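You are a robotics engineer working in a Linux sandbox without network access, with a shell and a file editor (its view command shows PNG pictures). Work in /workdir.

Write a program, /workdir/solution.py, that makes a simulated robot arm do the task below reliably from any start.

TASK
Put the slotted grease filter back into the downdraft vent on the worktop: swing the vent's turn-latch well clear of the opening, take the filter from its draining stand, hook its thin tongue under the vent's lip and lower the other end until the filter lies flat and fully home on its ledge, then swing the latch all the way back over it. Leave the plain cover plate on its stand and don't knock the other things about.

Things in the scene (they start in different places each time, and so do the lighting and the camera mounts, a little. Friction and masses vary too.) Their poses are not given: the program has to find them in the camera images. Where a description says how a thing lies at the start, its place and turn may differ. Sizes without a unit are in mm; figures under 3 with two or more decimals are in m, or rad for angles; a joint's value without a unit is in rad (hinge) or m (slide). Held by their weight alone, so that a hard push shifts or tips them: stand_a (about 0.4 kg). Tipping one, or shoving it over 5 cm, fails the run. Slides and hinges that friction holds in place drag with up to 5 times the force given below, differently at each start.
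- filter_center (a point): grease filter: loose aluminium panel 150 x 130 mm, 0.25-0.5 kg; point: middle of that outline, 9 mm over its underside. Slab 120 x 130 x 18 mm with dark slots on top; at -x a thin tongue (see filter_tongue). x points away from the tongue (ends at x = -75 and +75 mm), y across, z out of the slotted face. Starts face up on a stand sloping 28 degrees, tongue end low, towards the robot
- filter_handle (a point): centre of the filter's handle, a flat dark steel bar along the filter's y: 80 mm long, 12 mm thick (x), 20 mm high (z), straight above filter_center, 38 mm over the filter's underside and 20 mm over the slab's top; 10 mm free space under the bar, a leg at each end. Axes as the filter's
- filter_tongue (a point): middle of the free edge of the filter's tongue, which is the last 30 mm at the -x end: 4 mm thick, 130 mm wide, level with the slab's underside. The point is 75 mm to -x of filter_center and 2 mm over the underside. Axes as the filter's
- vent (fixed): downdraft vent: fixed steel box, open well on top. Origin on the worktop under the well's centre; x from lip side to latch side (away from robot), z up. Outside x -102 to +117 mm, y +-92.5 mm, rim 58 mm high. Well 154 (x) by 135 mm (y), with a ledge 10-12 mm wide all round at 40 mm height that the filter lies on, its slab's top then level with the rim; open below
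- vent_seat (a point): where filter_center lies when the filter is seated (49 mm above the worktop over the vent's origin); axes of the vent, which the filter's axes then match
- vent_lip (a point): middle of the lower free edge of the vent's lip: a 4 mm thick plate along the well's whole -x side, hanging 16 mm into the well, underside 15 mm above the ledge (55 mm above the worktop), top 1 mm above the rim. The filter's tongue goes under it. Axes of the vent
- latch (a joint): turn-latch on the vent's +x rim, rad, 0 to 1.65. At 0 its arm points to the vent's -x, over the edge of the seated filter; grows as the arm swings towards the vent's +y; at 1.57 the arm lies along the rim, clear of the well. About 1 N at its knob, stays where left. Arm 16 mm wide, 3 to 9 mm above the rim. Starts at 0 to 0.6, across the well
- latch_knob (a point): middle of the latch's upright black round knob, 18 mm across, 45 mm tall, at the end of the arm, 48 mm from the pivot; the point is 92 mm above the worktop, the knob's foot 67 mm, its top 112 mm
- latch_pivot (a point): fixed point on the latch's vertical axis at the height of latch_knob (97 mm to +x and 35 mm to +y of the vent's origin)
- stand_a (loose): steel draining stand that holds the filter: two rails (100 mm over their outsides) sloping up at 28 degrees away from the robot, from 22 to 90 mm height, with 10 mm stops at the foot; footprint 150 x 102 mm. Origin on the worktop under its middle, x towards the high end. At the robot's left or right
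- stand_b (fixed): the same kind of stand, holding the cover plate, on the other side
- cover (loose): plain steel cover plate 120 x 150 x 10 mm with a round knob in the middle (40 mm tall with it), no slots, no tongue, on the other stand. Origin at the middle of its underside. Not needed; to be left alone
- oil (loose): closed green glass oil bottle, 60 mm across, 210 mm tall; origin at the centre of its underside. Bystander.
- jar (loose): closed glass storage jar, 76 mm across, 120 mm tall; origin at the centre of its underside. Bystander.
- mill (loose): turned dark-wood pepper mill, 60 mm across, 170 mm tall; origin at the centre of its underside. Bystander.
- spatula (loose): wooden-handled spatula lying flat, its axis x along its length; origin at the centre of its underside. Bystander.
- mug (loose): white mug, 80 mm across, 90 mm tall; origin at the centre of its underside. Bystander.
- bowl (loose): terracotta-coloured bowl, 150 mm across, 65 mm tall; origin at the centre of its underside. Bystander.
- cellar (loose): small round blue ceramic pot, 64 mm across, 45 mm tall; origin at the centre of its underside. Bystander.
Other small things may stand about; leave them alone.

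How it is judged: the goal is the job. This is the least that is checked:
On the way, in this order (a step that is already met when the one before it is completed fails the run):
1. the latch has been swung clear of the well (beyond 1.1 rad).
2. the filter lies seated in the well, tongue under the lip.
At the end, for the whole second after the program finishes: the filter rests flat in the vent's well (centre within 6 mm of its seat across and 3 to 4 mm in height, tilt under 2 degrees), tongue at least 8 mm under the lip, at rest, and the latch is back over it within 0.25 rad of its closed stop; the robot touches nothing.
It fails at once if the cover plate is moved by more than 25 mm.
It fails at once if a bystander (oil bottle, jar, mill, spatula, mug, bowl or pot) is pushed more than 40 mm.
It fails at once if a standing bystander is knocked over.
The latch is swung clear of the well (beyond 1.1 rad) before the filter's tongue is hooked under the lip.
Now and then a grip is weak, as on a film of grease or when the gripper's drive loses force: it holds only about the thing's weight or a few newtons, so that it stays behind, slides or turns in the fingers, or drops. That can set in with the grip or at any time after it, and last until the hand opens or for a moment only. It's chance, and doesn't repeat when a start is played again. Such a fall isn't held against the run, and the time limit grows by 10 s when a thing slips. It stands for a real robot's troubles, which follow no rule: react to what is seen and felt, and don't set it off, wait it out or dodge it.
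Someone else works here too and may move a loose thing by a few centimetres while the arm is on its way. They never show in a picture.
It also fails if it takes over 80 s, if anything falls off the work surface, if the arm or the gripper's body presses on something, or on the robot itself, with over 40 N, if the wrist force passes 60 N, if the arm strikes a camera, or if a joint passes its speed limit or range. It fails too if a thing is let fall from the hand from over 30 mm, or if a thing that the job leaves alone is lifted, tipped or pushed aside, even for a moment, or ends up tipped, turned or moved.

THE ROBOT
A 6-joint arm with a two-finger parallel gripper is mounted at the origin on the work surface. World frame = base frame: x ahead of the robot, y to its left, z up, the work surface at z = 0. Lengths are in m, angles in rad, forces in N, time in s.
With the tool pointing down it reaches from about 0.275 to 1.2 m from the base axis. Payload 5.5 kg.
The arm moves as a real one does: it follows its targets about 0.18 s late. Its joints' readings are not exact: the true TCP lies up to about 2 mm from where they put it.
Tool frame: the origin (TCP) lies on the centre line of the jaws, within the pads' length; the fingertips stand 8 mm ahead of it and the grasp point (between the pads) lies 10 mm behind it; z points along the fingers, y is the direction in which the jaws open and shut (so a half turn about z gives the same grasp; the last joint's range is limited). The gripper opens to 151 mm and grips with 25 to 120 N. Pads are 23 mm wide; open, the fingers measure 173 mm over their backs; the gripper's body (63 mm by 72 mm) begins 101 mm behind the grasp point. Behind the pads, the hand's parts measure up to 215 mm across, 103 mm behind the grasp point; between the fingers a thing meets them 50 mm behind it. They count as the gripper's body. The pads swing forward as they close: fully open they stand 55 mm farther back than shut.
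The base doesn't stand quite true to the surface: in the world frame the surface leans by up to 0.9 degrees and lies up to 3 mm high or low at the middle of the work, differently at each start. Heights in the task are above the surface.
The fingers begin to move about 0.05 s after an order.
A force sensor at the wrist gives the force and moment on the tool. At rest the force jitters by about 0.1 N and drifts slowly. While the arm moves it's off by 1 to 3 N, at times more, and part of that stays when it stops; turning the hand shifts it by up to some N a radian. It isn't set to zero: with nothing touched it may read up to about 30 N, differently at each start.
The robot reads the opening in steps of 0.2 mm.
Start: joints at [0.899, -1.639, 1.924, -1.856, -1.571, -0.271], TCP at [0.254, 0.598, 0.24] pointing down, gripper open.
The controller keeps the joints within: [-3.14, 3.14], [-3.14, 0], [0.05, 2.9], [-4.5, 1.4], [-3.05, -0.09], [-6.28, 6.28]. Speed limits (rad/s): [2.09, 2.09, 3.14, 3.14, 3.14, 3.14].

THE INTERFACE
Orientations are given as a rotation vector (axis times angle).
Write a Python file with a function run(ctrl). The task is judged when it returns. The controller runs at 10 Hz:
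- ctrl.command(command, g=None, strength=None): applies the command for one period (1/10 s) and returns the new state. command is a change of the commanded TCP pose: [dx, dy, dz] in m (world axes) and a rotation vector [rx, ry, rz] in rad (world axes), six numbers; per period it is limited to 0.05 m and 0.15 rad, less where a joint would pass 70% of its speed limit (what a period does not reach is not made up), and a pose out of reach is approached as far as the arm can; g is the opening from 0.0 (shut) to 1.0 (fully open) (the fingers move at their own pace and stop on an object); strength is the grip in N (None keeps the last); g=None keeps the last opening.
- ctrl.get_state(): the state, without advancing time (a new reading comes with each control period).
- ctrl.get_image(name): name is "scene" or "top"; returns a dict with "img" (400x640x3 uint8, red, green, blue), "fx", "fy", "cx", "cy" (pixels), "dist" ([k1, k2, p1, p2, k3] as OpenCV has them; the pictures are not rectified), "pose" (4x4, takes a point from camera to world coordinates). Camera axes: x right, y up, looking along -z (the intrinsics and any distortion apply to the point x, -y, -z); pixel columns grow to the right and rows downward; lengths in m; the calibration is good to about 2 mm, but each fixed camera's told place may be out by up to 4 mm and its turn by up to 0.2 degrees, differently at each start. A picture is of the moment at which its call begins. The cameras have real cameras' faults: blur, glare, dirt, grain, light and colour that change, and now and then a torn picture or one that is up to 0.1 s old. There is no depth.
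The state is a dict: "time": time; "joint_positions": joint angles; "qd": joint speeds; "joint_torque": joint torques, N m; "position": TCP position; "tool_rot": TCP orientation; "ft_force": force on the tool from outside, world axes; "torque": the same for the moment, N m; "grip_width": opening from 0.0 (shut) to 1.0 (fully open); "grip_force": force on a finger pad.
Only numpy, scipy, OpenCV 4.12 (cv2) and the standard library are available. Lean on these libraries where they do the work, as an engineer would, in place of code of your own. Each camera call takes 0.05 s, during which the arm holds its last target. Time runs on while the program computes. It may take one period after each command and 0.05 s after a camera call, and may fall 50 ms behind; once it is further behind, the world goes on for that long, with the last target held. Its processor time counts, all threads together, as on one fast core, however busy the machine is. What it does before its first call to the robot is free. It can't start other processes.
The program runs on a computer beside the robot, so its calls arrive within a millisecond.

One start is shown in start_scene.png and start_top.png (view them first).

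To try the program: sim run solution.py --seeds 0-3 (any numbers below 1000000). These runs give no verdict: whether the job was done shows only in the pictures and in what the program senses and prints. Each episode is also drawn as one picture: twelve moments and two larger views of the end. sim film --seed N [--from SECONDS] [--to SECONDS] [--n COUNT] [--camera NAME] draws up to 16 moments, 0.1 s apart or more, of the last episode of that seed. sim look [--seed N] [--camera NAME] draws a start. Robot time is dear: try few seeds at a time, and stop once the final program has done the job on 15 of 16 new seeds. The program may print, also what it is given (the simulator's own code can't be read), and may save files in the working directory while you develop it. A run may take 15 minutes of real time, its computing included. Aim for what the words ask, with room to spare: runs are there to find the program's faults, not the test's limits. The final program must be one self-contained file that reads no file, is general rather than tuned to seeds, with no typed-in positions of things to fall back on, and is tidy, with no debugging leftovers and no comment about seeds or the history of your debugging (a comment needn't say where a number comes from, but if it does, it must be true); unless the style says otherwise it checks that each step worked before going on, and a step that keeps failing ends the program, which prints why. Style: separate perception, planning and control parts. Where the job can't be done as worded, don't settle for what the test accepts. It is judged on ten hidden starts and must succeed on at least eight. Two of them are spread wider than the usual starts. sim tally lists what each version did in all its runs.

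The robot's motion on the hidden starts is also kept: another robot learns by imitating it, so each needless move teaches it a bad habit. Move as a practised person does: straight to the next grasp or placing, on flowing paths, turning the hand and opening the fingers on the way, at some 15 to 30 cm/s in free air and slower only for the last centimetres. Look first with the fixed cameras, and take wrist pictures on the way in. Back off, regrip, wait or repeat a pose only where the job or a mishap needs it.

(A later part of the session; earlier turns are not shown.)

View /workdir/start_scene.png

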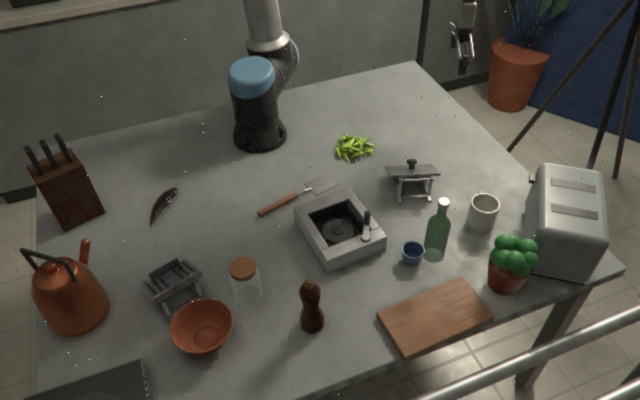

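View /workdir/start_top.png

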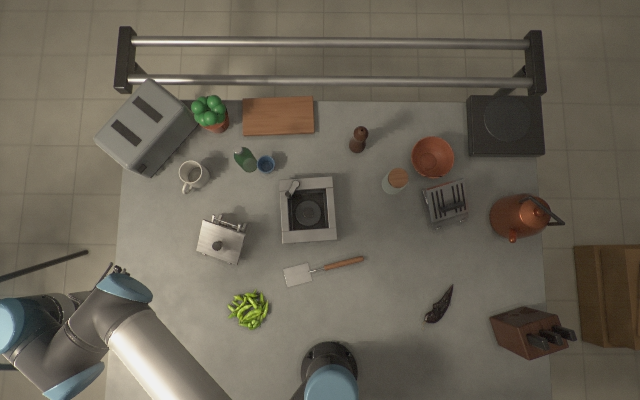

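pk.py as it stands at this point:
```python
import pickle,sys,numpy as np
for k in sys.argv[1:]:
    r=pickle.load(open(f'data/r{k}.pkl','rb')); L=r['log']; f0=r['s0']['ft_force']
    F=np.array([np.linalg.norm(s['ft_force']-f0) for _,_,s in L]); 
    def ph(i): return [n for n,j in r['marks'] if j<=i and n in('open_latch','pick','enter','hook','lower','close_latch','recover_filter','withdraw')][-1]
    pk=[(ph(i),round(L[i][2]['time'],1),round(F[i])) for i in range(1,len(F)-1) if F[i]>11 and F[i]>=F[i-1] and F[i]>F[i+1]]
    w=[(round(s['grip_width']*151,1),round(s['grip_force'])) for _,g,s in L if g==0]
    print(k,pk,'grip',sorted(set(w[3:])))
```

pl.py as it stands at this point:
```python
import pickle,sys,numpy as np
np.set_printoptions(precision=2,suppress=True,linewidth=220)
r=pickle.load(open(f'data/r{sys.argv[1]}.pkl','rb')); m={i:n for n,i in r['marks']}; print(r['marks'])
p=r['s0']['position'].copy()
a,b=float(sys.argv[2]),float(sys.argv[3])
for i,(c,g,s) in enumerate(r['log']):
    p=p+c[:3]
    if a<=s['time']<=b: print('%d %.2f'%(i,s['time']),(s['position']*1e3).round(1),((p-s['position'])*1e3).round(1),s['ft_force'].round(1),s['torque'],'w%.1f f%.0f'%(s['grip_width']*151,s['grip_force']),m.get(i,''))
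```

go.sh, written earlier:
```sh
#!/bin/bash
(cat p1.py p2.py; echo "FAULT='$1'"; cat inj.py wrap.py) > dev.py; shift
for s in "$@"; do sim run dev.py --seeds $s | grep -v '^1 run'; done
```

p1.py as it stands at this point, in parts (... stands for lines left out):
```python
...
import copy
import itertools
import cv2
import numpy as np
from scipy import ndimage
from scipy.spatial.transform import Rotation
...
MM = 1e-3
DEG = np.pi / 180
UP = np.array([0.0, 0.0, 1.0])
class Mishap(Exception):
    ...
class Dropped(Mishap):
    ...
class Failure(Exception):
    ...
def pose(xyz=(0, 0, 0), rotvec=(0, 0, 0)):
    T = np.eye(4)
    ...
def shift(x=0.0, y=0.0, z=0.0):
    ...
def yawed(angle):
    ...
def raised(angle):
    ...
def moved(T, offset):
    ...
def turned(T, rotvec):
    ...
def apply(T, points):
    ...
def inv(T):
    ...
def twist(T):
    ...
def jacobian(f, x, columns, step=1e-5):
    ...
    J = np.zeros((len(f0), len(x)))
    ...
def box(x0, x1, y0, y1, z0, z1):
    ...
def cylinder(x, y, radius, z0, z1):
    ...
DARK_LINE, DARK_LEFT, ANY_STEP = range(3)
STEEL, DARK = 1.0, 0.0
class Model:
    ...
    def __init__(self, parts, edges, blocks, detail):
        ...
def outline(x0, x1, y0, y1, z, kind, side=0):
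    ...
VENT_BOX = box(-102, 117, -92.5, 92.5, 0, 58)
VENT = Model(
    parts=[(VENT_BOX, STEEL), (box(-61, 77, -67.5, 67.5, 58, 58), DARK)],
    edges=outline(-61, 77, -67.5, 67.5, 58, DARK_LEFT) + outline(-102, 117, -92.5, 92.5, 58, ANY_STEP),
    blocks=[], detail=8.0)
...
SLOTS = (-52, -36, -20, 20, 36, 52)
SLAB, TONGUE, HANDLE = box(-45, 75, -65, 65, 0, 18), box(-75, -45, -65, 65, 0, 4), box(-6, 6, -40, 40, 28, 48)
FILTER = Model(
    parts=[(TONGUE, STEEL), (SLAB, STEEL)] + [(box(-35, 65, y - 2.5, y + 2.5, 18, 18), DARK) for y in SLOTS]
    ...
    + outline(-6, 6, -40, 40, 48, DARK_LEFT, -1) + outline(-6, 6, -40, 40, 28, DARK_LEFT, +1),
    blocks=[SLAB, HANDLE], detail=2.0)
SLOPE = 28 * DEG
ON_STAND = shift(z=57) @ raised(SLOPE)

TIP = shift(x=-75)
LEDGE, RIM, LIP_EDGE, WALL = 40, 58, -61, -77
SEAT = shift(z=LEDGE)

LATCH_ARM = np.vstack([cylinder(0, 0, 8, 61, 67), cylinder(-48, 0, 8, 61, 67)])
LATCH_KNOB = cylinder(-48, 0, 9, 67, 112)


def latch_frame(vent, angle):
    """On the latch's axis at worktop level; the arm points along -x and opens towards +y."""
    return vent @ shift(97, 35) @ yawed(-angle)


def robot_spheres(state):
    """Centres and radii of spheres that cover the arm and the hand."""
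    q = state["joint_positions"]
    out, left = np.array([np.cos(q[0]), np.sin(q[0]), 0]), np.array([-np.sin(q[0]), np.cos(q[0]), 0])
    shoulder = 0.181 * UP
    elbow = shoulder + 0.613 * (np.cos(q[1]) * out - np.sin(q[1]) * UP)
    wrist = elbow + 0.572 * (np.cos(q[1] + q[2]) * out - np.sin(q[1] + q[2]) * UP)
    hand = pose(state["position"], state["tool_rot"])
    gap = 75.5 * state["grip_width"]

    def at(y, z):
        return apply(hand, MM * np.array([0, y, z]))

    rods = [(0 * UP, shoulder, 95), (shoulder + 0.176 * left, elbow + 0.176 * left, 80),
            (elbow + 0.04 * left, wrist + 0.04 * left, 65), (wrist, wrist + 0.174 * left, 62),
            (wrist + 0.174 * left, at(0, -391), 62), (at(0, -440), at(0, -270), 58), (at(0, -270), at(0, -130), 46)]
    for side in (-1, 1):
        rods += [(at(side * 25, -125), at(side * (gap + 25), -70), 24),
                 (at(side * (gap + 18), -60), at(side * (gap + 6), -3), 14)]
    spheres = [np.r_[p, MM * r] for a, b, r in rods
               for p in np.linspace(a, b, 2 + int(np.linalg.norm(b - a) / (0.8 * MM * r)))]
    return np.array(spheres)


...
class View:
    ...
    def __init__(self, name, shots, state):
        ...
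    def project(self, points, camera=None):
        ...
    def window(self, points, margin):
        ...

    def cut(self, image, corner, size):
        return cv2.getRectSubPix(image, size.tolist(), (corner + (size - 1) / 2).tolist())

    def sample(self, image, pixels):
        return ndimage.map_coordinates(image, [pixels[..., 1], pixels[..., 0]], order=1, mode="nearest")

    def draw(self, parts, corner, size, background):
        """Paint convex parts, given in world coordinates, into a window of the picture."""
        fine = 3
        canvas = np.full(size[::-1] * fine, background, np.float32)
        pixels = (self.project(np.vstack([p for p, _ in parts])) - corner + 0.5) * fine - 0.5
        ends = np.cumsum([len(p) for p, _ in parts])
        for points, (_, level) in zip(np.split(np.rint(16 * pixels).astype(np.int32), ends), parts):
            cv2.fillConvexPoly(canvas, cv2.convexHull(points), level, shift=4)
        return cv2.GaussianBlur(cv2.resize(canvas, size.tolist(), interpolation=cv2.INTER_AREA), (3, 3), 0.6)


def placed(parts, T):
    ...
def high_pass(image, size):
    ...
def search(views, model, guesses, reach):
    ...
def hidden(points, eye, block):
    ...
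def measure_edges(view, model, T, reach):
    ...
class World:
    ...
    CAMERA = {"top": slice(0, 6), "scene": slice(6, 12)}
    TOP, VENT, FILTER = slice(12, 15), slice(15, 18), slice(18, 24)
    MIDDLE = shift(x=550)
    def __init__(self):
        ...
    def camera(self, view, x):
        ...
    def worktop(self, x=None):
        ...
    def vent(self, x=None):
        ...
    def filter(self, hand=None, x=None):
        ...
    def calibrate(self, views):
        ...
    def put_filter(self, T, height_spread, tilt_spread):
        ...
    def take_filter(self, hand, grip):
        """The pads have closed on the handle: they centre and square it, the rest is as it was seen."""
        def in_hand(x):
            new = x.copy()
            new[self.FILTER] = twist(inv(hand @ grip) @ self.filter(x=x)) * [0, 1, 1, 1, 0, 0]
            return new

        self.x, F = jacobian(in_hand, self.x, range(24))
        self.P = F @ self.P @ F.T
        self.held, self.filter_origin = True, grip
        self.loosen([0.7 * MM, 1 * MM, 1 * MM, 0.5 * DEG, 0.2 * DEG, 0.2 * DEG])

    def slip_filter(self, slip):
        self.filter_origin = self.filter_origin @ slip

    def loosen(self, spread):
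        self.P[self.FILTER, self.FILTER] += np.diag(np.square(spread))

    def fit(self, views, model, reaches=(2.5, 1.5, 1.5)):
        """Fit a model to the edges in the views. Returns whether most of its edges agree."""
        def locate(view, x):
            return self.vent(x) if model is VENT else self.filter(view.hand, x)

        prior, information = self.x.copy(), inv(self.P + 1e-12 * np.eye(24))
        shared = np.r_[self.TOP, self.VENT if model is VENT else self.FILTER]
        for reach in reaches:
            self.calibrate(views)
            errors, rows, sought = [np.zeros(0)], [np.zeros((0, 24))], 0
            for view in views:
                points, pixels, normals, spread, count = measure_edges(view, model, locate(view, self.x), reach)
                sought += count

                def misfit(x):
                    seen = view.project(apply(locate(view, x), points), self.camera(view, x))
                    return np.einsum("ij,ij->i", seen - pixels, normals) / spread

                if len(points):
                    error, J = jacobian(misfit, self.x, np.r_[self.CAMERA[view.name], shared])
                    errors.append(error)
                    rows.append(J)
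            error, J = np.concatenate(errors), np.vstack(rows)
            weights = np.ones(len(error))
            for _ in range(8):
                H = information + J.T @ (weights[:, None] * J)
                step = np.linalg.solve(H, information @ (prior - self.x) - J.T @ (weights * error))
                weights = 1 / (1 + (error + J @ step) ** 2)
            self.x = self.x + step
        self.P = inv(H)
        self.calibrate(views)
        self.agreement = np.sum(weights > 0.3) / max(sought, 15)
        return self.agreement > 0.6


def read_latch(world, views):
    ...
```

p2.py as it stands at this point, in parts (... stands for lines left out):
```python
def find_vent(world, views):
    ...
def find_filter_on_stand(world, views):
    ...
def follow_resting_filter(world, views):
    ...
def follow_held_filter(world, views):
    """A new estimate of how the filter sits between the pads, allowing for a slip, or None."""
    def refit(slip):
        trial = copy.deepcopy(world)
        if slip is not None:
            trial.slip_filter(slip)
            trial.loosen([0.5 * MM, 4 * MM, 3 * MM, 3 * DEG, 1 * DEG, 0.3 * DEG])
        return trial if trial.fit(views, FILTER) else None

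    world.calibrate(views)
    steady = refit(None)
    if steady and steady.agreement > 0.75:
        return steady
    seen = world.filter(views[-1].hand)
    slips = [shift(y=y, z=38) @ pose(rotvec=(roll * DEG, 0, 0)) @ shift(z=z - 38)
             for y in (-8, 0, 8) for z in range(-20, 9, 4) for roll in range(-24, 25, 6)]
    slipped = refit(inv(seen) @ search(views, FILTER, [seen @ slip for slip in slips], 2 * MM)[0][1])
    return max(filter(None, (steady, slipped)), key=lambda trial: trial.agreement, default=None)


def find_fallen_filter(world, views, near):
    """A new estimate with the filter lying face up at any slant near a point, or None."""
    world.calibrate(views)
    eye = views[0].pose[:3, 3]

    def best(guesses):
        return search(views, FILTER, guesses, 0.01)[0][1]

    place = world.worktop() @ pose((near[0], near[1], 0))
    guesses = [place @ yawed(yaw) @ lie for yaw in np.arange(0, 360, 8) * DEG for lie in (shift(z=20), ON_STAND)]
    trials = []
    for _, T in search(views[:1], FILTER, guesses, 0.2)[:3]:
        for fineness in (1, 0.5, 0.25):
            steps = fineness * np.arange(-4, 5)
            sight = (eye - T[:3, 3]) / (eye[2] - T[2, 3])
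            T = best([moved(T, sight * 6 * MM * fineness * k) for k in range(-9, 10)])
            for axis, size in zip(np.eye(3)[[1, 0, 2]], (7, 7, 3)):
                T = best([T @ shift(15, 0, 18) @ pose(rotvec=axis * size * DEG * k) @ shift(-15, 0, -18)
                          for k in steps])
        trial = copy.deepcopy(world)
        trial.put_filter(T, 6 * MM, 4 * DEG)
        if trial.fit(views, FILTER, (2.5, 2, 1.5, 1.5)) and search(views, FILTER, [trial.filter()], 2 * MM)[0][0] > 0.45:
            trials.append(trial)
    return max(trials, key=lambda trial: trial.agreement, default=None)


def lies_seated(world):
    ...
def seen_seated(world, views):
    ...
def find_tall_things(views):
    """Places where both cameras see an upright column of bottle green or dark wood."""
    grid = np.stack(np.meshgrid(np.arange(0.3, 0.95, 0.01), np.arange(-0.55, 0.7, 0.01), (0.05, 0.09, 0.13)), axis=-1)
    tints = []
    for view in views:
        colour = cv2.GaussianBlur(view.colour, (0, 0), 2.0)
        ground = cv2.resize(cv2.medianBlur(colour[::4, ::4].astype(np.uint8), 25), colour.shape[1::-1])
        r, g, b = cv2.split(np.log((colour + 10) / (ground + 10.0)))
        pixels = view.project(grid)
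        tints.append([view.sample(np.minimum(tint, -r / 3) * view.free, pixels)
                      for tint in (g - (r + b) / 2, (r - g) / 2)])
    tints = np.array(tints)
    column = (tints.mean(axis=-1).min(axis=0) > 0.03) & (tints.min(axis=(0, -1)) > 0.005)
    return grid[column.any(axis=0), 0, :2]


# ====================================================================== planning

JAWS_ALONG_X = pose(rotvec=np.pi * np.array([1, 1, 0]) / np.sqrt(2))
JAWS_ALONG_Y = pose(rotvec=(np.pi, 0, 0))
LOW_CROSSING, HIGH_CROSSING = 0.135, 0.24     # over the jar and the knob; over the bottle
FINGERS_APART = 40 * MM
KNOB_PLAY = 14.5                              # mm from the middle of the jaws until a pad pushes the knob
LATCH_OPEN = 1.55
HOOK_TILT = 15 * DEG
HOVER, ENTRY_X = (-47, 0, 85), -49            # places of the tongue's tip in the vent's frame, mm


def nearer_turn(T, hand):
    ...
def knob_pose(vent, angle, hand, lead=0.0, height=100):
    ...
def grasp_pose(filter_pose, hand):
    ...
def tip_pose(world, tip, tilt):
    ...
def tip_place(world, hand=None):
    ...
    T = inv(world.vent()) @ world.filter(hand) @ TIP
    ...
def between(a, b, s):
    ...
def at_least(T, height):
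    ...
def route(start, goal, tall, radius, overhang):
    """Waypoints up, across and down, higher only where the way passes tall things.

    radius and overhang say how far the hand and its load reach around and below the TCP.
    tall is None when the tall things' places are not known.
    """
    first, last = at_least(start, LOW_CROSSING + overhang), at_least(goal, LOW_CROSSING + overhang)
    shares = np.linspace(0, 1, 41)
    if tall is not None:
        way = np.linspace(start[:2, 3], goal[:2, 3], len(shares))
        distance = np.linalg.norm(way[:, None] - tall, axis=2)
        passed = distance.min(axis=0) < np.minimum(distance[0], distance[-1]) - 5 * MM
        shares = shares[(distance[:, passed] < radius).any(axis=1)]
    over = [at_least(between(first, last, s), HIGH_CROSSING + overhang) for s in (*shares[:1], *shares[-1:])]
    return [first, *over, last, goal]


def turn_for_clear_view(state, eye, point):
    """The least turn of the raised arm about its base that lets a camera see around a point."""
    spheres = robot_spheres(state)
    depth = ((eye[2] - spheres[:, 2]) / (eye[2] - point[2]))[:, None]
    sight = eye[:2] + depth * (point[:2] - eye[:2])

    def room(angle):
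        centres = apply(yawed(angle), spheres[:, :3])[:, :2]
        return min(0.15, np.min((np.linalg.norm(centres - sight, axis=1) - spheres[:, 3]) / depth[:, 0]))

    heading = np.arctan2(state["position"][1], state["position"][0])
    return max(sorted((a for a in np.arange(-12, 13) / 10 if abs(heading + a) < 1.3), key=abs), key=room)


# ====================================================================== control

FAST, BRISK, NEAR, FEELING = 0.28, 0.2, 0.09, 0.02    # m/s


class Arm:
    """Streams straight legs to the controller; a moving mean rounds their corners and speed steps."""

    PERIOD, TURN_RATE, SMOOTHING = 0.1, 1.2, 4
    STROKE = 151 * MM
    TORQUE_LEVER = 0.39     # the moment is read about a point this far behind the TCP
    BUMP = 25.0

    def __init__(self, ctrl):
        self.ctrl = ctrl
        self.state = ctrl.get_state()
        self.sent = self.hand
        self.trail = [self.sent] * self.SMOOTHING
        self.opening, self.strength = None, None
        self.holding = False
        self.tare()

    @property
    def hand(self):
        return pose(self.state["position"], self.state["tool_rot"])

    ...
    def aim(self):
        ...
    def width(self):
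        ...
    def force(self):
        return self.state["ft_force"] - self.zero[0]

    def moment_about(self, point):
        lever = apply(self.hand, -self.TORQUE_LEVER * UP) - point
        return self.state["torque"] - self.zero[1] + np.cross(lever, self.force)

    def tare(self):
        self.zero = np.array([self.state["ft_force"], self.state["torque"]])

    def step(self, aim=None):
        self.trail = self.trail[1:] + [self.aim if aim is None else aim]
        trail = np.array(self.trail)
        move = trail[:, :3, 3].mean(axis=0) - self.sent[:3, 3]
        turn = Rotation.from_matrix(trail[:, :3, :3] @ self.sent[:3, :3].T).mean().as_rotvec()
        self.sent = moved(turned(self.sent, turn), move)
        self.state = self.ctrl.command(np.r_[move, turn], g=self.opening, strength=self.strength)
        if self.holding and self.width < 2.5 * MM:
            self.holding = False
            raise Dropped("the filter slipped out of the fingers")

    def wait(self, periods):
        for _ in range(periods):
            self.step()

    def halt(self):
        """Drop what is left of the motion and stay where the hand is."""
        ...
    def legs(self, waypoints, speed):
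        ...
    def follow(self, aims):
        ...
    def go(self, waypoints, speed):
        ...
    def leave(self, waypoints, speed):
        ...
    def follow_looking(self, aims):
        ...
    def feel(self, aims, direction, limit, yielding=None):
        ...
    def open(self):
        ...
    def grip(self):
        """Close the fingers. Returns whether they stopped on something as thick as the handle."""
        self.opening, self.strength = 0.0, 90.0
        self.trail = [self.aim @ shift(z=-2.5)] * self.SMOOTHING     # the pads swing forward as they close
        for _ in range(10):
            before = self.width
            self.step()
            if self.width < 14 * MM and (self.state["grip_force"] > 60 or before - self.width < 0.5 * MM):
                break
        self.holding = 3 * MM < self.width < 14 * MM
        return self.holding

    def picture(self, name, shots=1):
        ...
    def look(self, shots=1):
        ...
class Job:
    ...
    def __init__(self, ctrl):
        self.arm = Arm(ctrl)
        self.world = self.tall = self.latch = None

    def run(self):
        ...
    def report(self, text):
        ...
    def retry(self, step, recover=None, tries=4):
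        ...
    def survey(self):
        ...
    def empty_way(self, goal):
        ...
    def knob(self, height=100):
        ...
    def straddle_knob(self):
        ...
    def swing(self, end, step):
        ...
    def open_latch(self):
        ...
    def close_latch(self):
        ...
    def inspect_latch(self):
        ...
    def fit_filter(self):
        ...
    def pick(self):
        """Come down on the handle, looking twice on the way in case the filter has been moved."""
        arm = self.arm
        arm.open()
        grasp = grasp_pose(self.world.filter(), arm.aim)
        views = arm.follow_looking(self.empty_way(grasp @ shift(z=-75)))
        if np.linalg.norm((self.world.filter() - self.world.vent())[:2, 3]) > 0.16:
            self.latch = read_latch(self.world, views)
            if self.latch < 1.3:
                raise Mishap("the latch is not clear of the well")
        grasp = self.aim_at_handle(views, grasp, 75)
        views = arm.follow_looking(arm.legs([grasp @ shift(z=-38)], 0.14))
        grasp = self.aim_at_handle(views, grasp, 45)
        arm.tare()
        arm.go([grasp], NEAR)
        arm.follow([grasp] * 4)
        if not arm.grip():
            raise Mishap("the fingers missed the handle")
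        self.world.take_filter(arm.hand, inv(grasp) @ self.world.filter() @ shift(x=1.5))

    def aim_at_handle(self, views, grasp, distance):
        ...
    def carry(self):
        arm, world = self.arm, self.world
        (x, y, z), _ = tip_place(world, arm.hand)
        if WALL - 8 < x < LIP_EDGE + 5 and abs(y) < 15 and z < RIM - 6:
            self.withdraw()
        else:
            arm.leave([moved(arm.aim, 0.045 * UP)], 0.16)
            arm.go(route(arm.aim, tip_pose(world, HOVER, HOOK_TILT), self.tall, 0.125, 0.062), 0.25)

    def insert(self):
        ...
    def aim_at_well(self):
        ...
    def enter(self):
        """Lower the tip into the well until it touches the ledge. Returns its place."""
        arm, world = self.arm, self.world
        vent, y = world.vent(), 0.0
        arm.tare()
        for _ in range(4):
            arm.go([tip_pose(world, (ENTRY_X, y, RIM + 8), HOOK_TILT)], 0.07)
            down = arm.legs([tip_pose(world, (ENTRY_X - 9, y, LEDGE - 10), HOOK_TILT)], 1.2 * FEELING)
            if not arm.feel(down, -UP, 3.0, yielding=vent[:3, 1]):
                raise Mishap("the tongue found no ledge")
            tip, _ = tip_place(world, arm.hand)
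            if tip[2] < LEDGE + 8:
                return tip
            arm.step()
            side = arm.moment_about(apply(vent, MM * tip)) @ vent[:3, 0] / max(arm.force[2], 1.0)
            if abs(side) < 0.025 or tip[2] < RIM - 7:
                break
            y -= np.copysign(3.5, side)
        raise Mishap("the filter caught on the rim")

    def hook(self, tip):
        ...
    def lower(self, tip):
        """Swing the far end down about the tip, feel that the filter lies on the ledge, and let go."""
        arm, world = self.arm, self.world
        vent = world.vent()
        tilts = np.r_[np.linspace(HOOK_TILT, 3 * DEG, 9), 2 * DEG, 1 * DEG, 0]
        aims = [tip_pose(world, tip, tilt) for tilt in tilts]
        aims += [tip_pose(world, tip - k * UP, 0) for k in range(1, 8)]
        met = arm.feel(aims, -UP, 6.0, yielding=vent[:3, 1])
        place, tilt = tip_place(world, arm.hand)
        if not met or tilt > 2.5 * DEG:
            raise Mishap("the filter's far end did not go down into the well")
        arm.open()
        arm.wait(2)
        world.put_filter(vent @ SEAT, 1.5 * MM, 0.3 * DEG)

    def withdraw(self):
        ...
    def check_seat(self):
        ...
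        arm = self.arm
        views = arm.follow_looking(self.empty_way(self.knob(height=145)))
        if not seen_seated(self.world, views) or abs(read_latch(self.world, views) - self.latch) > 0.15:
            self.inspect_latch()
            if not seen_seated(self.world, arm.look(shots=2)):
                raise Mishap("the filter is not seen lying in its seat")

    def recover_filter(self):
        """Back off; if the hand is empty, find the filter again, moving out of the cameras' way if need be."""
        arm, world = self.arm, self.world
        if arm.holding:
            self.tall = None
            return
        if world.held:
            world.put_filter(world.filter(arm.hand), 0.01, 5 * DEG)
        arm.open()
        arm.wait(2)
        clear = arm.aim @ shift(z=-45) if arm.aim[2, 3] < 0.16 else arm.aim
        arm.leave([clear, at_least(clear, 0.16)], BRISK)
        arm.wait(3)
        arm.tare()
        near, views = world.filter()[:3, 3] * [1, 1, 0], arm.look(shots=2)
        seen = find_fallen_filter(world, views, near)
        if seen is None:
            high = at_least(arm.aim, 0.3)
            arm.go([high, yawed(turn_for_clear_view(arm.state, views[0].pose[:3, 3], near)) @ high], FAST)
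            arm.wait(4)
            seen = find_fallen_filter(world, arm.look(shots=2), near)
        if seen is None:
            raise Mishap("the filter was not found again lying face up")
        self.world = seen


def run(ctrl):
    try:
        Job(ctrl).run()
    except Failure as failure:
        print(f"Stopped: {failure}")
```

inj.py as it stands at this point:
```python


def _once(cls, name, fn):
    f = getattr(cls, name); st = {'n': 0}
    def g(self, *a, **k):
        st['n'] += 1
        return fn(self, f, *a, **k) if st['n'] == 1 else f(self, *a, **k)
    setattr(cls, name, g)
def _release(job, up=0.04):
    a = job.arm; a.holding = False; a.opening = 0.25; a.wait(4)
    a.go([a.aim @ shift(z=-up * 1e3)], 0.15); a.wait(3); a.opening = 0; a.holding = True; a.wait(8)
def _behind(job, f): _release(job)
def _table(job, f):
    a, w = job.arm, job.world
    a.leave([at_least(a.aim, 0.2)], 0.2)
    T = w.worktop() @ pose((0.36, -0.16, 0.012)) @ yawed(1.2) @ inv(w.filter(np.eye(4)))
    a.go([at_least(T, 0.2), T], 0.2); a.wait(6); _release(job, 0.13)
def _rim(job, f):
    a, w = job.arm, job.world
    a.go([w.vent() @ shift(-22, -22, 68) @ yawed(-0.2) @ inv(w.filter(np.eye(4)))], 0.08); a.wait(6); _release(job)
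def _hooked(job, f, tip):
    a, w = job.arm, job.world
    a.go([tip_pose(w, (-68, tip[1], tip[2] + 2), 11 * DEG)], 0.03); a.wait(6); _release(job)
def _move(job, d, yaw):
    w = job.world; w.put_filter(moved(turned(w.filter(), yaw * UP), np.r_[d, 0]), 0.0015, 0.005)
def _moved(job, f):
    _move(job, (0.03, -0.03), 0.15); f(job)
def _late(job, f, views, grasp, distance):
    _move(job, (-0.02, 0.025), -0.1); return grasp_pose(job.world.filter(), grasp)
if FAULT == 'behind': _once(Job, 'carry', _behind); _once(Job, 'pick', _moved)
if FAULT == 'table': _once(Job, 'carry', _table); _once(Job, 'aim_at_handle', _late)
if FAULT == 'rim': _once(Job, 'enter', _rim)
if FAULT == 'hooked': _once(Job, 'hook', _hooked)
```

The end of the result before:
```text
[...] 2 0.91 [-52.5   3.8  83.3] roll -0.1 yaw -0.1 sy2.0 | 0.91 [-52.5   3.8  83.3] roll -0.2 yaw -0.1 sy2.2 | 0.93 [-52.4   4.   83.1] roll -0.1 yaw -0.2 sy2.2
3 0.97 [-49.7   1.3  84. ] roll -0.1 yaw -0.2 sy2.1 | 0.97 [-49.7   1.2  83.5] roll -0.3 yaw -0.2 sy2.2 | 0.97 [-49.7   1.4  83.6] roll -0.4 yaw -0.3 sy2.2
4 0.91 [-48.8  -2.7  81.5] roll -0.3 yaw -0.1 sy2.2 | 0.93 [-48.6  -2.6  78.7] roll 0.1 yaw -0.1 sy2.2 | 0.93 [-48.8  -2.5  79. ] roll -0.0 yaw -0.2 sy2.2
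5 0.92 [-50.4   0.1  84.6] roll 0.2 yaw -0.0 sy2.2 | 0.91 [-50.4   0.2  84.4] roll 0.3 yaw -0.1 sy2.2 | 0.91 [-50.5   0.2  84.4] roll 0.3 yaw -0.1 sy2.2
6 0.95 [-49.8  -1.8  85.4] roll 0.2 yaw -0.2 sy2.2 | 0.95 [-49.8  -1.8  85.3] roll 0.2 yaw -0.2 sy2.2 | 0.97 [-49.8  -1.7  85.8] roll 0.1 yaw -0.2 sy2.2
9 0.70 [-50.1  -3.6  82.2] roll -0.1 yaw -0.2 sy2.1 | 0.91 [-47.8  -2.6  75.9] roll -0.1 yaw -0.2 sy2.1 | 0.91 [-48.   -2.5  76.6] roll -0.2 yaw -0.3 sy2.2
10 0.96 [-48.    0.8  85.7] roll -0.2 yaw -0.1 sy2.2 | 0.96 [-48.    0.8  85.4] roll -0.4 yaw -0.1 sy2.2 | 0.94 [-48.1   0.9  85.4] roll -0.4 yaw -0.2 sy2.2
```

```bash
cd /workdir; python3 - <<'E'
s=open('p1.py').read()
def rep(a,b):
    global s
    assert s.count(a)==1,(s.count(a),a); s=s.replace(a,b)
a=s.index("def robot_spheres"); b=s.index("    gap = 75.5")
s=s[:a]+'''def robot_joints(state):
    """A point on each joint's axis, and the axes' directions."""
    q = state["joint_positions"]
    out, left = np.array([np.cos(q[0]), np.sin(q[0]), 0]), np.array([-np.sin(q[0]), np.cos(q[0]), 0])
    shoulder = 0.181 * UP
    elbow = shoulder + 0.613 * (np.cos(q[1]) * out - np.sin(q[1]) * UP)
    wrist = elbow + 0.572 * (np.cos(q[1] + q[2]) * out - np.sin(q[1] + q[2]) * UP)
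    bend = -np.sin(q[1:4].sum()) * out - np.cos(q[1:4].sum()) * UP
    points = [np.zeros(3), shoulder, elbow, wrist, wrist + 0.174 * left, wrist + 0.174 * left + 0.12 * bend]
    return np.array(points), np.array([UP, left, left, left, bend, pose(rotvec=state["tool_rot"])[:3, 2]])


def robot_spheres(state):
    """Centres and radii of spheres that cover the arm and the hand."""
    (base, shoulder, elbow, wrist1, wrist2, wrist3), (_, left, *_) = robot_joints(state)
    hand = pose(state["position"], state["tool_rot"])
'''+s[b:]
a=s.index("    rods = [(0 * UP"); b=s.index("    for side in (-1, 1):\n        rods")
s=s[:a]+'''    rods = [(base, shoulder, 95), (shoulder + 0.176 * left, elbow + 0.176 * left, 80),
            (elbow + 0.04 * left, wrist1 + 0.04 * left, 65), (wrist1, wrist2, 62), (wrist2, wrist3, 62),
            (at(0, -440), at(0, -270), 58), (at(0, -270), at(0, -130), 46)]
'''+s[b:]
rep('''        self.loosen([0.7 * MM, 1 * MM, 1 * MM, 0.5 * DEG, 0.2 * DEG, 0.2 * DEG])

    def slip_filter(self, slip):
        self.filter_origin = self.filter_origin @ slip

    def loosen(self, spread):
        self.P[self.FILTER, self.FILTER] += np.diag(np.square(spread))
''','''
    def let_slip(self, slip, scale):
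        """Shift the held filter between the pads, and allow for it having slid and turned further."""
        spread = np.array([0.8 * MM, 1.3 * MM, 3 * MM, 1.5 * DEG, 0.25 * DEG, 0.2 * DEG])
        self.filter_origin = self.filter_origin @ slip
        self.P[self.FILTER, self.FILTER] += np.diag(np.square(scale * spread))
''')
rep('''    def draw(self''','''    def sees(self, T):
        """Whether the robot hides next to nothing of a filter at this pose."""
        face = np.array([(x, y, 18) for x in range(-45, 76, 20) for y in range(-60, 61, 20)])
        return self.sample(self.free, self.project(apply(T, MM * face))).mean() > 0.9

    def draw(self''')
rep("reaches=(2.5, 1.5, 1.5)","reaches=(2.5, 2, 1.5, 1.5)")
rep('''    def loosen''','') if '    def loosen' in s else None
open('p1.py','w').write(s)

s=open('p2.py').read()
a=s.index("    def refit(slip):"); b=s.index("    seen = world.filter(views[-1].hand)")
s=s[:a]+'''    def refit(slip, scale):
        trial = copy.deepcopy(world)
        trial.let_slip(slip, scale)
        return trial if trial.fit(views, FILTER) else None

    steady = refit(np.eye(4), 1)
    if steady and steady.agreement > 0.8:
        return steady
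    world.calibrate(views)
'''+s[b:]
rep("for slip in slips], 2 * MM)[0][1])","for slip in slips], 2 * MM)[0][1], 2)")
rep('''    """A new estimate with the filter lying face up at any slant near a point, or None."""''','''    """A new estimate with the filter lying face up at any slant near a point, or None.

    The top camera gives its place and turn; the two cameras together give its height and slant.
    """''')
rep("guesses, 0.2)[:3]:\n","guesses, 0.25)[:3]:\n")
rep('''        if trial.fit(views, FILTER, (2.5, 2, 1.5, 1.5)) and search(views, FILTER, [trial.filter()], 2 * MM)[0][0] > 0.45:
            trials.append(trial)
''','''        if trial.fit(views, FILTER) and views[0].sees(trial.filter()):
            if search(views[:1], FILTER, [trial.filter()], 2 * MM)[0][0] > 0.4:
                trials.append(trial)
''')
rep('''    """Places where both cameras see an upright column of bottle green or dark wood."""
    grid = np.stack(np.meshgrid(np.arange(0.3, 0.95, 0.01), np.arange(-0.55, 0.7, 0.01), (0.05, 0.09, 0.13)), axis=-1)
''','''    """The tops of upright columns that both cameras see as bottle green or as dark wood."""
    axes = np.arange(0.3, 0.95, 0.01), np.arange(-0.55, 0.7, 0.01), (0.05, 0.09, 0.13)
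    grid = np.stack(np.meshgrid(*axes), axis=-1)
''')
rep('''    column = (tints''','''    columns = (tints''')
rep('''    return grid[column.any(axis=0), 0, :2]
''','''    return np.vstack([grid[column, 0] * [1, 1, 0] + height * UP
                      for column, height in zip(columns, (BOTTLE_HEIGHT, MILL_HEIGHT))])
''')
rep("LOW_CROSSING, HIGH_CROSSING = 0.135, 0.24     # over the jar and the knob; over the bottle\n",
    "CROSSING = 0.145                              # clears the jar, the knob and all lower things\nHEADROOM = 0.035\n")
a=s.index("    tall is None when"); b=s.index("def turn_for_clear_view")
s=s[:a]+'''    """
    first, last = at_least(start, CROSSING + overhang), at_least(goal, CROSSING + overhang)
    shares = np.linspace(0, 1, 41)
    distance = np.linalg.norm(np.linspace(start[:2, 3], goal[:2, 3], len(shares))[:, None] - tall[:, :2], axis=2)
    passed = distance.min(axis=0) < np.minimum(distance[0], distance[-1]) - 5 * MM
    close = (distance < radius) & passed
    if not close.any():
        return [first, last, goal]
    height = tall[close.any(axis=0), 2].max() + HEADROOM + overhang
    return [first, *(at_least(between(first, last, s), height) for s in shares[close.any(axis=1)][[0, -1]]), last, goal]


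'''+s[b:]
rep("return min(0.15, np.min","return min(0.13, np.min")
rep('''    STROKE = 151 * MM
''','''    JOINT_SPEEDS = 0.62 * np.array([2.09, 2.09, 3.14, 3.14, 3.14, 3.14])
    STROKE = 151 * MM
''')
rep('''        self.sent = moved(turned(self.sent, turn), move)
        self.state = self.ctrl.command(np.r_[move, turn], g=self.opening, strength=self.strength)
''','''        command = self.within_limits(move, turn)
        self.sent = moved(turned(self.sent, command[3:]), command[:3])
        self.state = self.ctrl.command(command, g=self.opening, strength=self.strength)
''')
rep('''    def wait(self, periods):''','''    def within_limits(self, move, turn):
        """Shorten a command that the controller would clip, so that `sent` stays its true target."""
        points, axes = robot_joints(self.state)
        rates = np.c_[np.cross(axes, self.state["position"] - points), axes].T
        joint_steps = np.linalg.lstsq(rates, np.r_[move, turn], rcond=None)[0]
        excess = max(np.max(np.abs(joint_steps) / (self.JOINT_SPEEDS * self.PERIOD)),
                     np.linalg.norm(move) / 0.048, np.linalg.norm(turn) / 0.145, 1.0)
        return np.r_[move, turn] / excess

    def wait(self, periods):''')
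rep('''        """Close the fingers. Returns whether they stopped on something as thick as the handle."""''','''        """Close the fingers on the handle."""''')
rep('''        self.holding = 3 * MM < self.width < 14 * MM
        return self.holding
''','''        if not 3 * MM < self.width < 14 * MM:
            raise Mishap("the fingers missed the handle")
        if self.state["grip_force"] < 20:
            raise Mishap("the grip has no force")
        self.holding = True
''')
rep('''        if not arm.grip():
            raise Mishap("the fingers missed the handle")
''','''        self.rest = self.world.filter()
        arm.grip()
''')
rep("self.world = self.tall = self.latch = None","self.world = self.tall = None\n        self.latch = None     # its angle\n        self.rest = None      # where the filter lay when it was last gripped")
rep("self.tall, 0.125, 0.062)","self.tall, 0.12, 0.062)")
rep('''            if tip[2] < LEDGE + 8:
                return tip
''','''            if tip[2] < LEDGE + 8:
                return tip + UP * arm.force[2] / GIVE
''')
rep("        z += 2.0\n","        z += 1.2\n")
rep("FAST, BRISK, NEAR, FEELING = 0.28, 0.2, 0.09, 0.02    # m/s\n","FAST, BRISK, NEAR, FEELING = 0.28, 0.2, 0.09, 0.02    # m/s\nGIVE = 6.0                                            # N per mm by which arm and grip yield at the tongue\n")
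rep('''np.linspace(HOOK_TILT, 3 * DEG, 9), 2 * DEG, 1 * DEG, 0]''','''np.linspace(HOOK_TILT, 2 * DEG, 9), 1.2 * DEG, 0.6 * DEG, 0]''')
rep("tip - k * UP, 0) for k in range(1, 8)]","tip - drop * UP, 0) for drop in np.arange(0.6, 8, 0.6)]")
rep("met = arm.feel(aims, -UP, 6.0,","met = arm.feel(aims, -UP, 5.0,")
a=s.index("    def recover_filter"); b=s.index("def run(ctrl)")
s=s[:a]+'''    def recover_filter(self):
        """Back off and, if the hand is empty, find the filter again."""
        arm, world = self.arm, self.world
        if arm.holding:
            arm.leave([at_least(arm.aim, 0.31)], BRISK)
            return
        if world.held:
            world.put_filter(world.filter(arm.hand), 0.01, 5 * DEG)
        arm.open()
        arm.wait(2)
        clear = arm.aim @ shift(z=-45) if arm.aim[2, 3] < 0.15 else arm.aim
        arm.leave([clear, at_least(clear, 0.15)], BRISK)
        seen = self.look_where_it_lay() or self.look_around()
        if seen is None:
            raise Mishap("the filter was not found again lying face up")
        self.world = seen

    def look_where_it_lay(self):
        """The quick look for a filter that has stayed behind."""
        if self.rest is None or np.linalg.norm((self.rest - self.arm.hand)[:2, 3]) > 0.1:
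            return None
        world = copy.deepcopy(self.world)
        world.put_filter(self.rest, 1.5 * MM, 0.3 * DEG)
        self.arm.wait(2)
        seen = follow_resting_filter(world, self.arm.look())
        if seen and seen.agreement > 0.8 and np.linalg.norm((seen.filter() - self.rest)[:3, 3]) < 6 * MM:
            return seen
        return None

    def look_around(self):
        """Raise the arm, swing it out of the top camera's way and search around the filter's last place."""
        arm, near = self.arm, self.world.filter()[:3, 3] * [1, 1, 0]
        high = at_least(arm.aim, 0.3)
        arm.go([high], FAST)
        eye = arm.picture("top").pose[:3, 3]
        arm.go([yawed(turn_for_clear_view(arm.state, eye, near)) @ high], FAST)
        arm.wait(4)
        arm.tare()
        return find_fallen_filter(self.world, arm.look(shots=2), near)


'''+s[b:]
open('p2.py','w').write(s)
s=open('p1.py').read()
rep("SEAT = shift(z=LEDGE)\n","SEAT = shift(z=LEDGE)\nBOTTLE_HEIGHT, MILL_HEIGHT = 210 * MM, 170 * MM\n")
open('p1.py','w').write(s)
s=open('inj.py').read()
s=s.replace("(-68, tip[1]","(-64, tip[1]").replace("pose((0.36, -0.16, 0.012)) @ yawed(1.2)","pose((0.37, -0.25, 0.014)) @ yawed(-1.9)")
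s+='''
def _slip(job, f):
    job.world.let_slip(shift(y=5, z=38) @ pose(rotvec=(12 * DEG, 0, 0)) @ shift(z=-38 + 13), 0); f(job)
def _side(job, f):
    job.world.let_slip(shift(y=-6, z=0), 0); return f(job)
def _jam(job, f, tip):
    f(job, tip + [9, 0, 0])
if FAULT == 'slip': _once(Job, 'carry', _slip); _once(Job, 'enter', _side); _once(Job, 'lower', _jam)
'''
open('inj.py','w').write(s)
E
./go.sh slip 10; ./go.sh hooked 12; ./go.sh table 9; ./go.sh behind 13; python3 pk.py 11 12 13 14 | cut -d g -f1
```

```text
seed 10: ran (37.06 s, 1.21 s of it while the program computed)
  peaks (forces smoothed over 0.04 s; joint_speed as a share of its limit): {'wrist_N': 46.19, 'joint_speed': 0.37}
  printed:
    12.8 s: the filter caught on the rim
    18.1 s: the filter's far end did not go down into the well
    read_latch@0.0=0.50 | open_latch@5.1 | read_latch@6.7=1.45 | follow_resting@6.7=W0.78[576.8 303.6  58. ] | follow_resting@7.0=W0.84[576.8 303.3  58.3] | pick@8.3 | follow_held_fi@11.4=W0.96[ 1.2 -1.4 35.8] | feel@12.7=True | withdraw@13.4 | follow_held_fi@13.9=W0.93[ 0.6 -1.5 37.5] | feel@15.8=True | enter@15.8=[-55.4  -0.1  41.1] | feel@17.1=True | hook@17.1=[-74.8   0.   42.3] | feel@18.1=True | find_fallen_fi@20.3=W0.94[523.9 -83.7  47.4] | recover_filter@20.3 | follow_resting@22.2=W0.92[523.8 -83.6  47.5] | follow_resting@22.6=W0.92[523.2 -83.5  47.5] | pick@23.9 | withdraw@25.1 | follow_held_fi@25.6=W0.96[-0.6 -0.5 34.2] | feel@27.6=True | enter@27.6=[-55.9  -0.   39.2] | feel@28.9=True | hook@28.9=[-74.3  -0.   40.4] | feel@30.5=True | lower@30.7 | seen_seated@31.6=True | read_latch@31.6=1.45 | feel@34.8=True | read_latch@35.7=0.00 | close_latch@35.7
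    saved r11
seed 10 drawn, picture: /workdir/pics/film_35_10.png
seed 12: ran (33.87 s, 0.92 s of it while the program computed)
  peaks (forces smoothed over 0.04 s; joint_speed as a share of its limit): {'wrist_N': 20.76, 'joint_speed': 0.39}
  printed:
    14.7 s: the filter slipped out of the fingers
    read_latch@0.0=0.55 | open_latch@4.6 | read_latch@6.3=1.55 | follow_resting@6.3=W0.98[ 592.1 -236.8   58. ] | follow_resting@6.7=W0.97[ 592.  -236.7   57.9] | pick@8.0 | follow_held_fi@10.7=W0.92[-0.1 -0.3 36.5] | feel@12.6=True | enter@12.6=[-56.1   0.1  39.7] | find_fallen_fi@16.8=W0.89[549.9  75.7  47.5] | recover_filter@16.8 | follow_resting@18.7=W0.86[549.9  75.6  47.5] | follow_resting@19.1=W0.84[550.7  75.6  47.7] | pick@20.4 | withdraw@21.8 | follow_held_fi@22.3=W0.93[-0.5  0.2 34.3] | feel@24.2=True | enter@24.2=[-55.5  -0.   41. ] | feel@25.5=True | hook@25.5=[-75.2   0.1  42.2] | feel@27.3=True | lower@27.5 | seen_seated@28.4=True | read_latch@28.4=1.55 | feel@31.6=True | read_latch@32.5=0.00 | close_latch@32.5
    saved r12
seed 12 drawn, picture: /workdir/pics/film_36_12.png
seed 9: stopped at 12.44 s: the force at the wrist passed 60 N (12.44 s, 0.16 s of it while the program computed)
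  peaks (forces smoothed over 0.04 s; joint_speed as a share of its limit): {'wrist_N': 61.09, 'joint_speed': 0.49}
  printed:
    read_latch@0.0=0.45 | open_latch@5.1 | read_latch@6.9=1.55 | follow_resting@7.4=W0.90[ 472.9 -234.3   58.9] | pick@8.9
    saved r13
seed 9 drawn, picture: /workdir/pics/film_37_9.png
seed 13: ran (28.5 s, 0.2 s of it while the program computed)
  peaks (forces smoothed over 0.04 s; joint_speed as a share of its limit): {'wrist_N': 27.6, 'joint_speed': 0.38}
  printed:
    10.4 s: the filter slipped out of the fingers
    read_latch@0.0=0.45 | open_latch@4.5 | read_latch@7.2=1.55 | follow_resting@7.2=W0.95[ 508.7 -421.8   55.7] | follow_resting@7.8=W0.94[ 508.8 -422.    55.8] | pick@9.1 | follow_resting@11.2=W0.95[ 508.1 -422.    55.5] | recover_filter@11.2 | read_latch@11.6=1.55 | follow_resting@11.6=W0.96[ 507.9 -422.1   55.3] | follow_resting@11.9=W0.98[ 507.8 -422.1   55.2] | pick@13.2 | follow_held_fi@16.9=W0.85[-0.6 -0.4 37. ] | feel@18.8=True | enter@18.8=[-56.1  -0.1  39.8] | feel@20.1=True | hook@20.1=[-75.   -0.1  41. ] | feel@21.9=True | lower@22.1 | seen_seated@23.1=True | read_latch@23.1=1.55 | feel@26.2=True | read_latch@27.1=0.00 | close_latch@27.1
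    saved r14
seed 13 drawn, picture: /workdir/pics/film_38_13.png
11 [('hook', 15.9, 13), ('lower', 18.1, 24), ('hook', 27.7, 13), ('lower', 29.0, 14), ('close_latch', 34.9, 19)] 
12 [('pick', 20.4, 16), ('hook', 24.3, 12), ('close_latch', 31.7, 20)] 
13 [] 
14 [('close_latch', 26.3, 26)]
```

View /workdir/pics/film_37_9.png

```bash
cd /workdir; python3 pl.py 13 11.8 13 | tail -n +2; python3 pl.py 11 12.3 13.2 | tail -n +2;python3 pl.py 11 17.7 18.5 | tail -n +2
```

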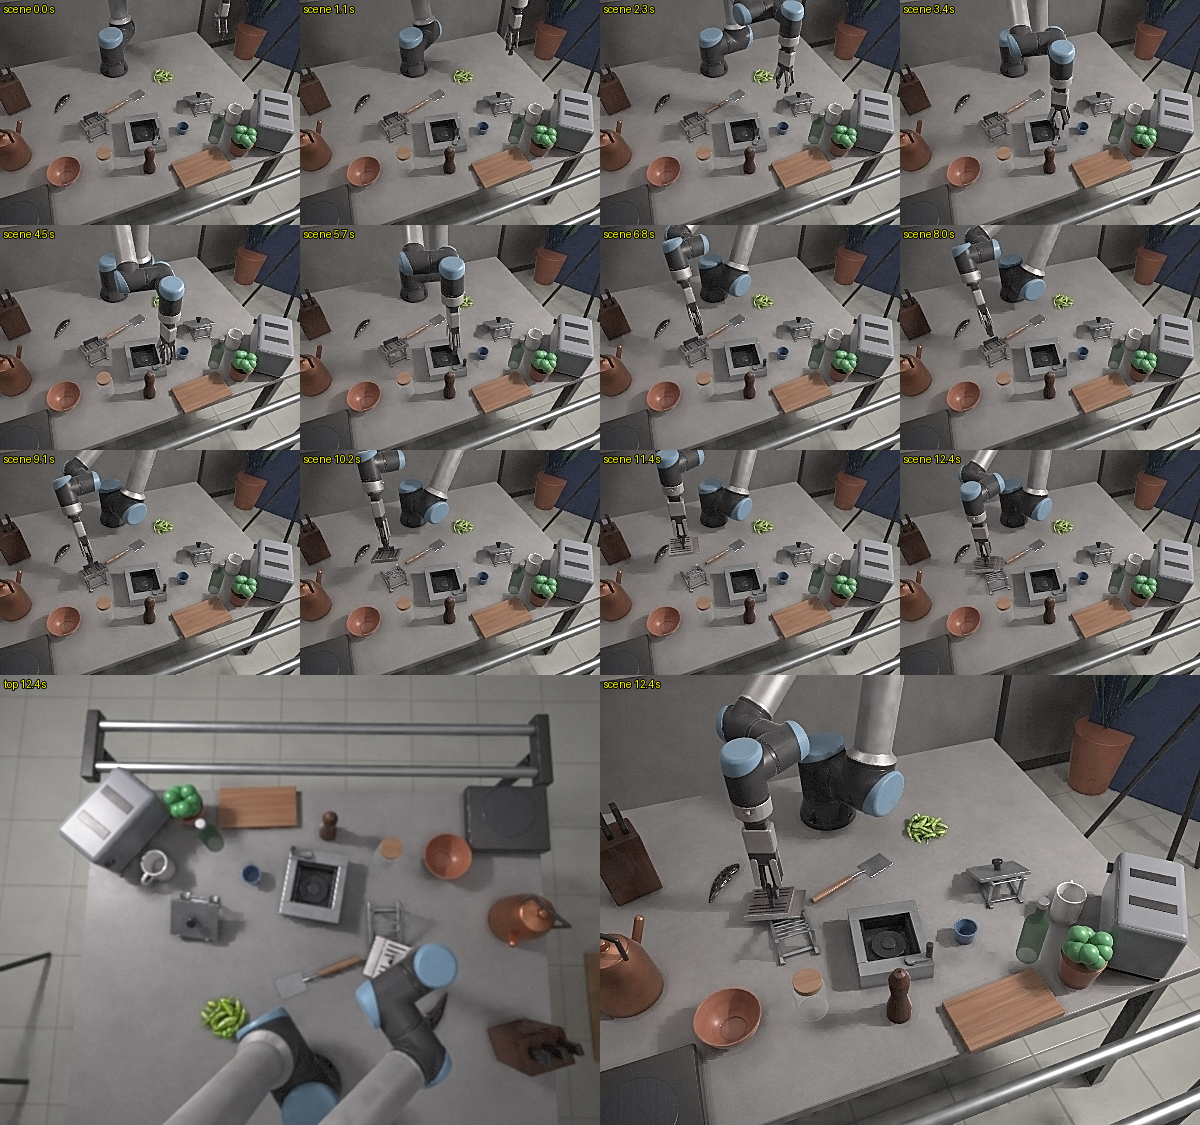

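```text
112 11.86 [ 370.6 -249.8  147.1] [ -0.4   0.2 -31.1] [ -9.8  -6.4 -13.4] [-0.11 -0.2   0.22] w5.5 f86 
113 11.96 [ 370.5 -249.9  129. ] [ -0.3   0.3 -31.6] [ -8.7  -6.5 -13.2] [-0.1  -0.21  0.22] w5.5 f86 
114 12.06 [ 370.5 -249.9  110.4] [ -0.3   0.2 -31.7] [ -9.4  -6.8 -14.6] [-0.11 -0.21  0.21] w5.5 f86 
115 12.16 [ 370.4 -249.8   92.1] [ -0.2   0.2 -27.4] [ -9.9  -6.1 -15.8] [-0.11 -0.21  0.22] w5.5 f86 
116 12.26 [ 370.4 -250.    76.4] [ -0.2   0.4 -21. ] [ -6.2  -6.  -15.8] [ 0.53 -1.33  0.18] w5.5 f86 
117 12.36 [ 371.1 -251.    65.3] [ -0.9   1.4 -14.6] [-14.4  -5.8  16.8] [0.07 0.5  0.32] w5.5 f94 
113 12.37 [526.7 -80.4 116.6] [-0.1  1.5 -3.2] [ 5.3 24.4 11.9] [-0.83  1.04  0.52] w5.7 f92 
114 12.47 [526.5 -79.5 114.5] [-0.4  0.8 -3.3] [ 4.3 24.7 11.5] [-0.88  1.05  0.53] w5.7 f92 
115 12.57 [526.1 -79.  112.5] [-0.7  0.4 -3.6] [ 4.6 24.6 14. ] [-0.92  0.82  0.5 ] w5.7 f93 
116 12.67 [526.1 -79.  110.8] [-1.2  0.5 -4.1] [ 6.5 23.6 19.6] [-1.02  0.13  0.4 ] w6.0 f95 
117 12.77 [526.2 -79.1 109.7] [-0.1  0.1  1.1] [ 6.8 23.2 24.7] [-0.85 -0.3   0.35] w6.0 f98 
118 12.87 [526.2 -79.  110.2] [ 0.  -0.1  0.9] [ 5.1 25.4 20.6] [-0.12  0.7   0.58] w6.0 f96 withdraw
119 12.97 [526.3 -78.9 110.7] [ 0.4 -0.2  0.5] [ 4.3 26.1 18.4] [-0.11  1.11  0.64] w6.0 f95 
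120 13.07 [526.5 -79.  111. ] [ 0.7 -0.3  0.4] [ 4.3 25.8 16.7] [-0.33  1.17  0.61] w6.0 f94 
121 13.17 [526.8 -79.2 111.3] [ 1.  -0.3  2.4] [ 4.3 25.5 15.2] [-0.51  1.19  0.59] w6.0 f94 
166 17.77 [513.9 -82.2  90.8] [ 2.9 -0.7 -3. ] [ 4.7 25.2 11.4] [-0.92  0.67  0.59] w5.7 f92 
167 17.87 [515.4 -82.5  88.9] [ 2.7 -0.6 -3.2] [ 4.5 25.3 11.3] [-0.93  0.54  0.61] w5.7 f92 
168 17.97 [516.8 -82.8  86.9] [ 2.5 -0.5 -3.3] [ 4.8 24.7 12.1] [-0.94  0.4   0.62] w5.7 f92 
169 18.07 [518.7 -83.4  85.5] [ 1.7 -0.2 -3.7] [-3.2 27.8 36.8] [-0.34  1.95  0.7 ] w6.0 f100 
170 18.17 [519.7 -84.1  84.7] [-1.   0.8  0.8] [-3.5 22.5 19.1] [-1.69  3.28  0.69] w12.4 f9 recover_filter
171 18.27 [519.4 -83.5  84.4] [-0.8  0.2  1. ] [ 4.8 25.1 14.6] [-0.96  0.08  0.64] w28.3 f0 
172 18.37 [518.8 -83.3  85.2] [-0.5 -0.1  4. ] [ 4.6 25.1 14.6] [-0.96  0.14  0.64] w40.0 f0 
173 18.47 [518.4 -83.3  87.6] [-0.8 -0.1  9.1] [ 4.3 25.1 14. ] [-0.97  0.13  0.64] w40.0 f0
```

```bash
cd /workdir; python3 - <<'E'
s=open('p2.py').read()
def rep(a,b):
    global s
    assert s.count(a)==1,(s.count(a),a); s=s.replace(a,b)
rep('''    def tare(self):
        self.zero = np.array([self.state["ft_force"], self.state["torque"]])
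''','''    def tare(self, ago=0):
        """Take as zero the mean of the readings just before `ago` periods back."""
        recent = self.history[:len(self.history) - ago][-3:]
        self.zero = np.mean([(state["ft_force"], state["torque"]) for state in recent], axis=0)
''')
rep('''        self.state = ctrl.get_state()
''','''        self.history = [ctrl.get_state()]
''')
rep('''    @property
    def hand(self):''','''    @property
    def state(self):
        return self.history[-1]

    @property
    def hand(self):''')
rep("self.state = self.ctrl.command(command, g=self.opening, strength=self.strength)","self.history.append(self.ctrl.command(command, g=self.opening, strength=self.strength))")
rep('''            arm.step()
            side =''','''            arm.step()
            arm.tare(ago=3)
            side =''')
rep('''            if abs(side) < 0.025 or''','''            if abs(side) < 0.02 or''')
rep("np.linspace(HOOK_TILT, 2 * DEG, 9), 1.2 * DEG, 0.6 * DEG, 0]","np.linspace(HOOK_TILT, 1.2 * DEG, 13)[1:], 0.6 * DEG, 0]")
rep('''        """Lower the tip into the well until it touches the ledge. Returns its place."""''','''        """Lower the tip into the well until it touches the ledge. Returns its place.

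        If a corner lands on the rim instead, the moment at the wrist tells which, and the tip steps aside.
        """''')
open('p2.py','w').write(s)
s=open('inj.py').read()
s=s.replace("pose((0.37, -0.25, 0.014))","pose((0.39, -0.42, 0.016))").replace("at_least(a.aim, 0.2)","at_least(a.aim, 0.31)").replace("at_least(T, 0.2), T]","at_least(T, 0.31), T]").replace("; _once(Job, 'lower', _jam)","")
open('inj.py','w').write(s)
E
./go.sh slip 10; ./go.sh table 4
```

```text
seed 10: ran (25.53 s, 0.43 s of it while the program computed)
  peaks (forces smoothed over 0.04 s; joint_speed as a share of its limit): {'wrist_N': 19.59, 'joint_speed': 0.37}
  printed:
    12.6 s: the filter caught on the rim
    read_latch@0.0=0.50 | open_latch@5.1 | read_latch@6.6=1.45 | follow_resting@6.6=W0.79[576.7 303.6  58.1] | follow_resting@7.0=W0.83[576.8 303.3  58.2] | pick@8.3 | follow_held_fi@11.4=W0.96[ 1.3 -1.4 36. ] | feel@12.5=True | withdraw@13.2 | follow_held_fi@13.7=W0.91[ 0.5 -1.5 37.3] | feel@15.6=True | enter@15.6=[-55.3  -0.1  41.3] | feel@16.9=True | hook@16.9=[-74.8  -0.   42.5] | feel@18.9=True | lower@19.1 | seen_seated@20.1=True | read_latch@20.1=1.45 | feel@23.2=True | read_latch@24.1=0.00 | close_latch@24.1
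    saved r15
seed 10 drawn, picture: /workdir/pics/film_39_10.png
seed 4: ran (38.98 s, 0.92 s of it while the program computed)
  peaks (forces smoothed over 0.04 s; joint_speed as a share of its limit): {'wrist_N': 22.02, 'joint_speed': 0.37}
  printed:
    18.7 s: the filter slipped out of the fingers
    read_latch@0.0=0.55 | open_latch@5.3 | read_latch@7.5=1.45 | follow_resting@7.9=W0.83[518.1 442.5  57.4] | pick@9.4 | find_fallen_fi@20.3=W0.96[ 385.7 -416.4    4.1] | recover_filter@20.3 | read_latch@22.2=1.50 | follow_resting@22.2=W0.96[ 385.9 -416.3    4.2] | follow_resting@22.6=W0.95[ 386.  -416.2    4.4] | pick@23.9 | follow_held_fi@27.5=W0.97[ 4.5 -0.5 35.8] | feel@29.4=True | enter@29.4=[-55.9   0.1  40.2] | feel@30.6=True | hook@30.6=[-73.2   0.3  41.4] | feel@32.5=True | lower@32.7 | seen_seated@33.6=True | read_latch@33.6=1.45 | feel@36.7=True | read_latch@37.6=0.00 | close_latch@37.6
    saved r16
seed 4 drawn, picture: /workdir/pics/film_40_4.png
```

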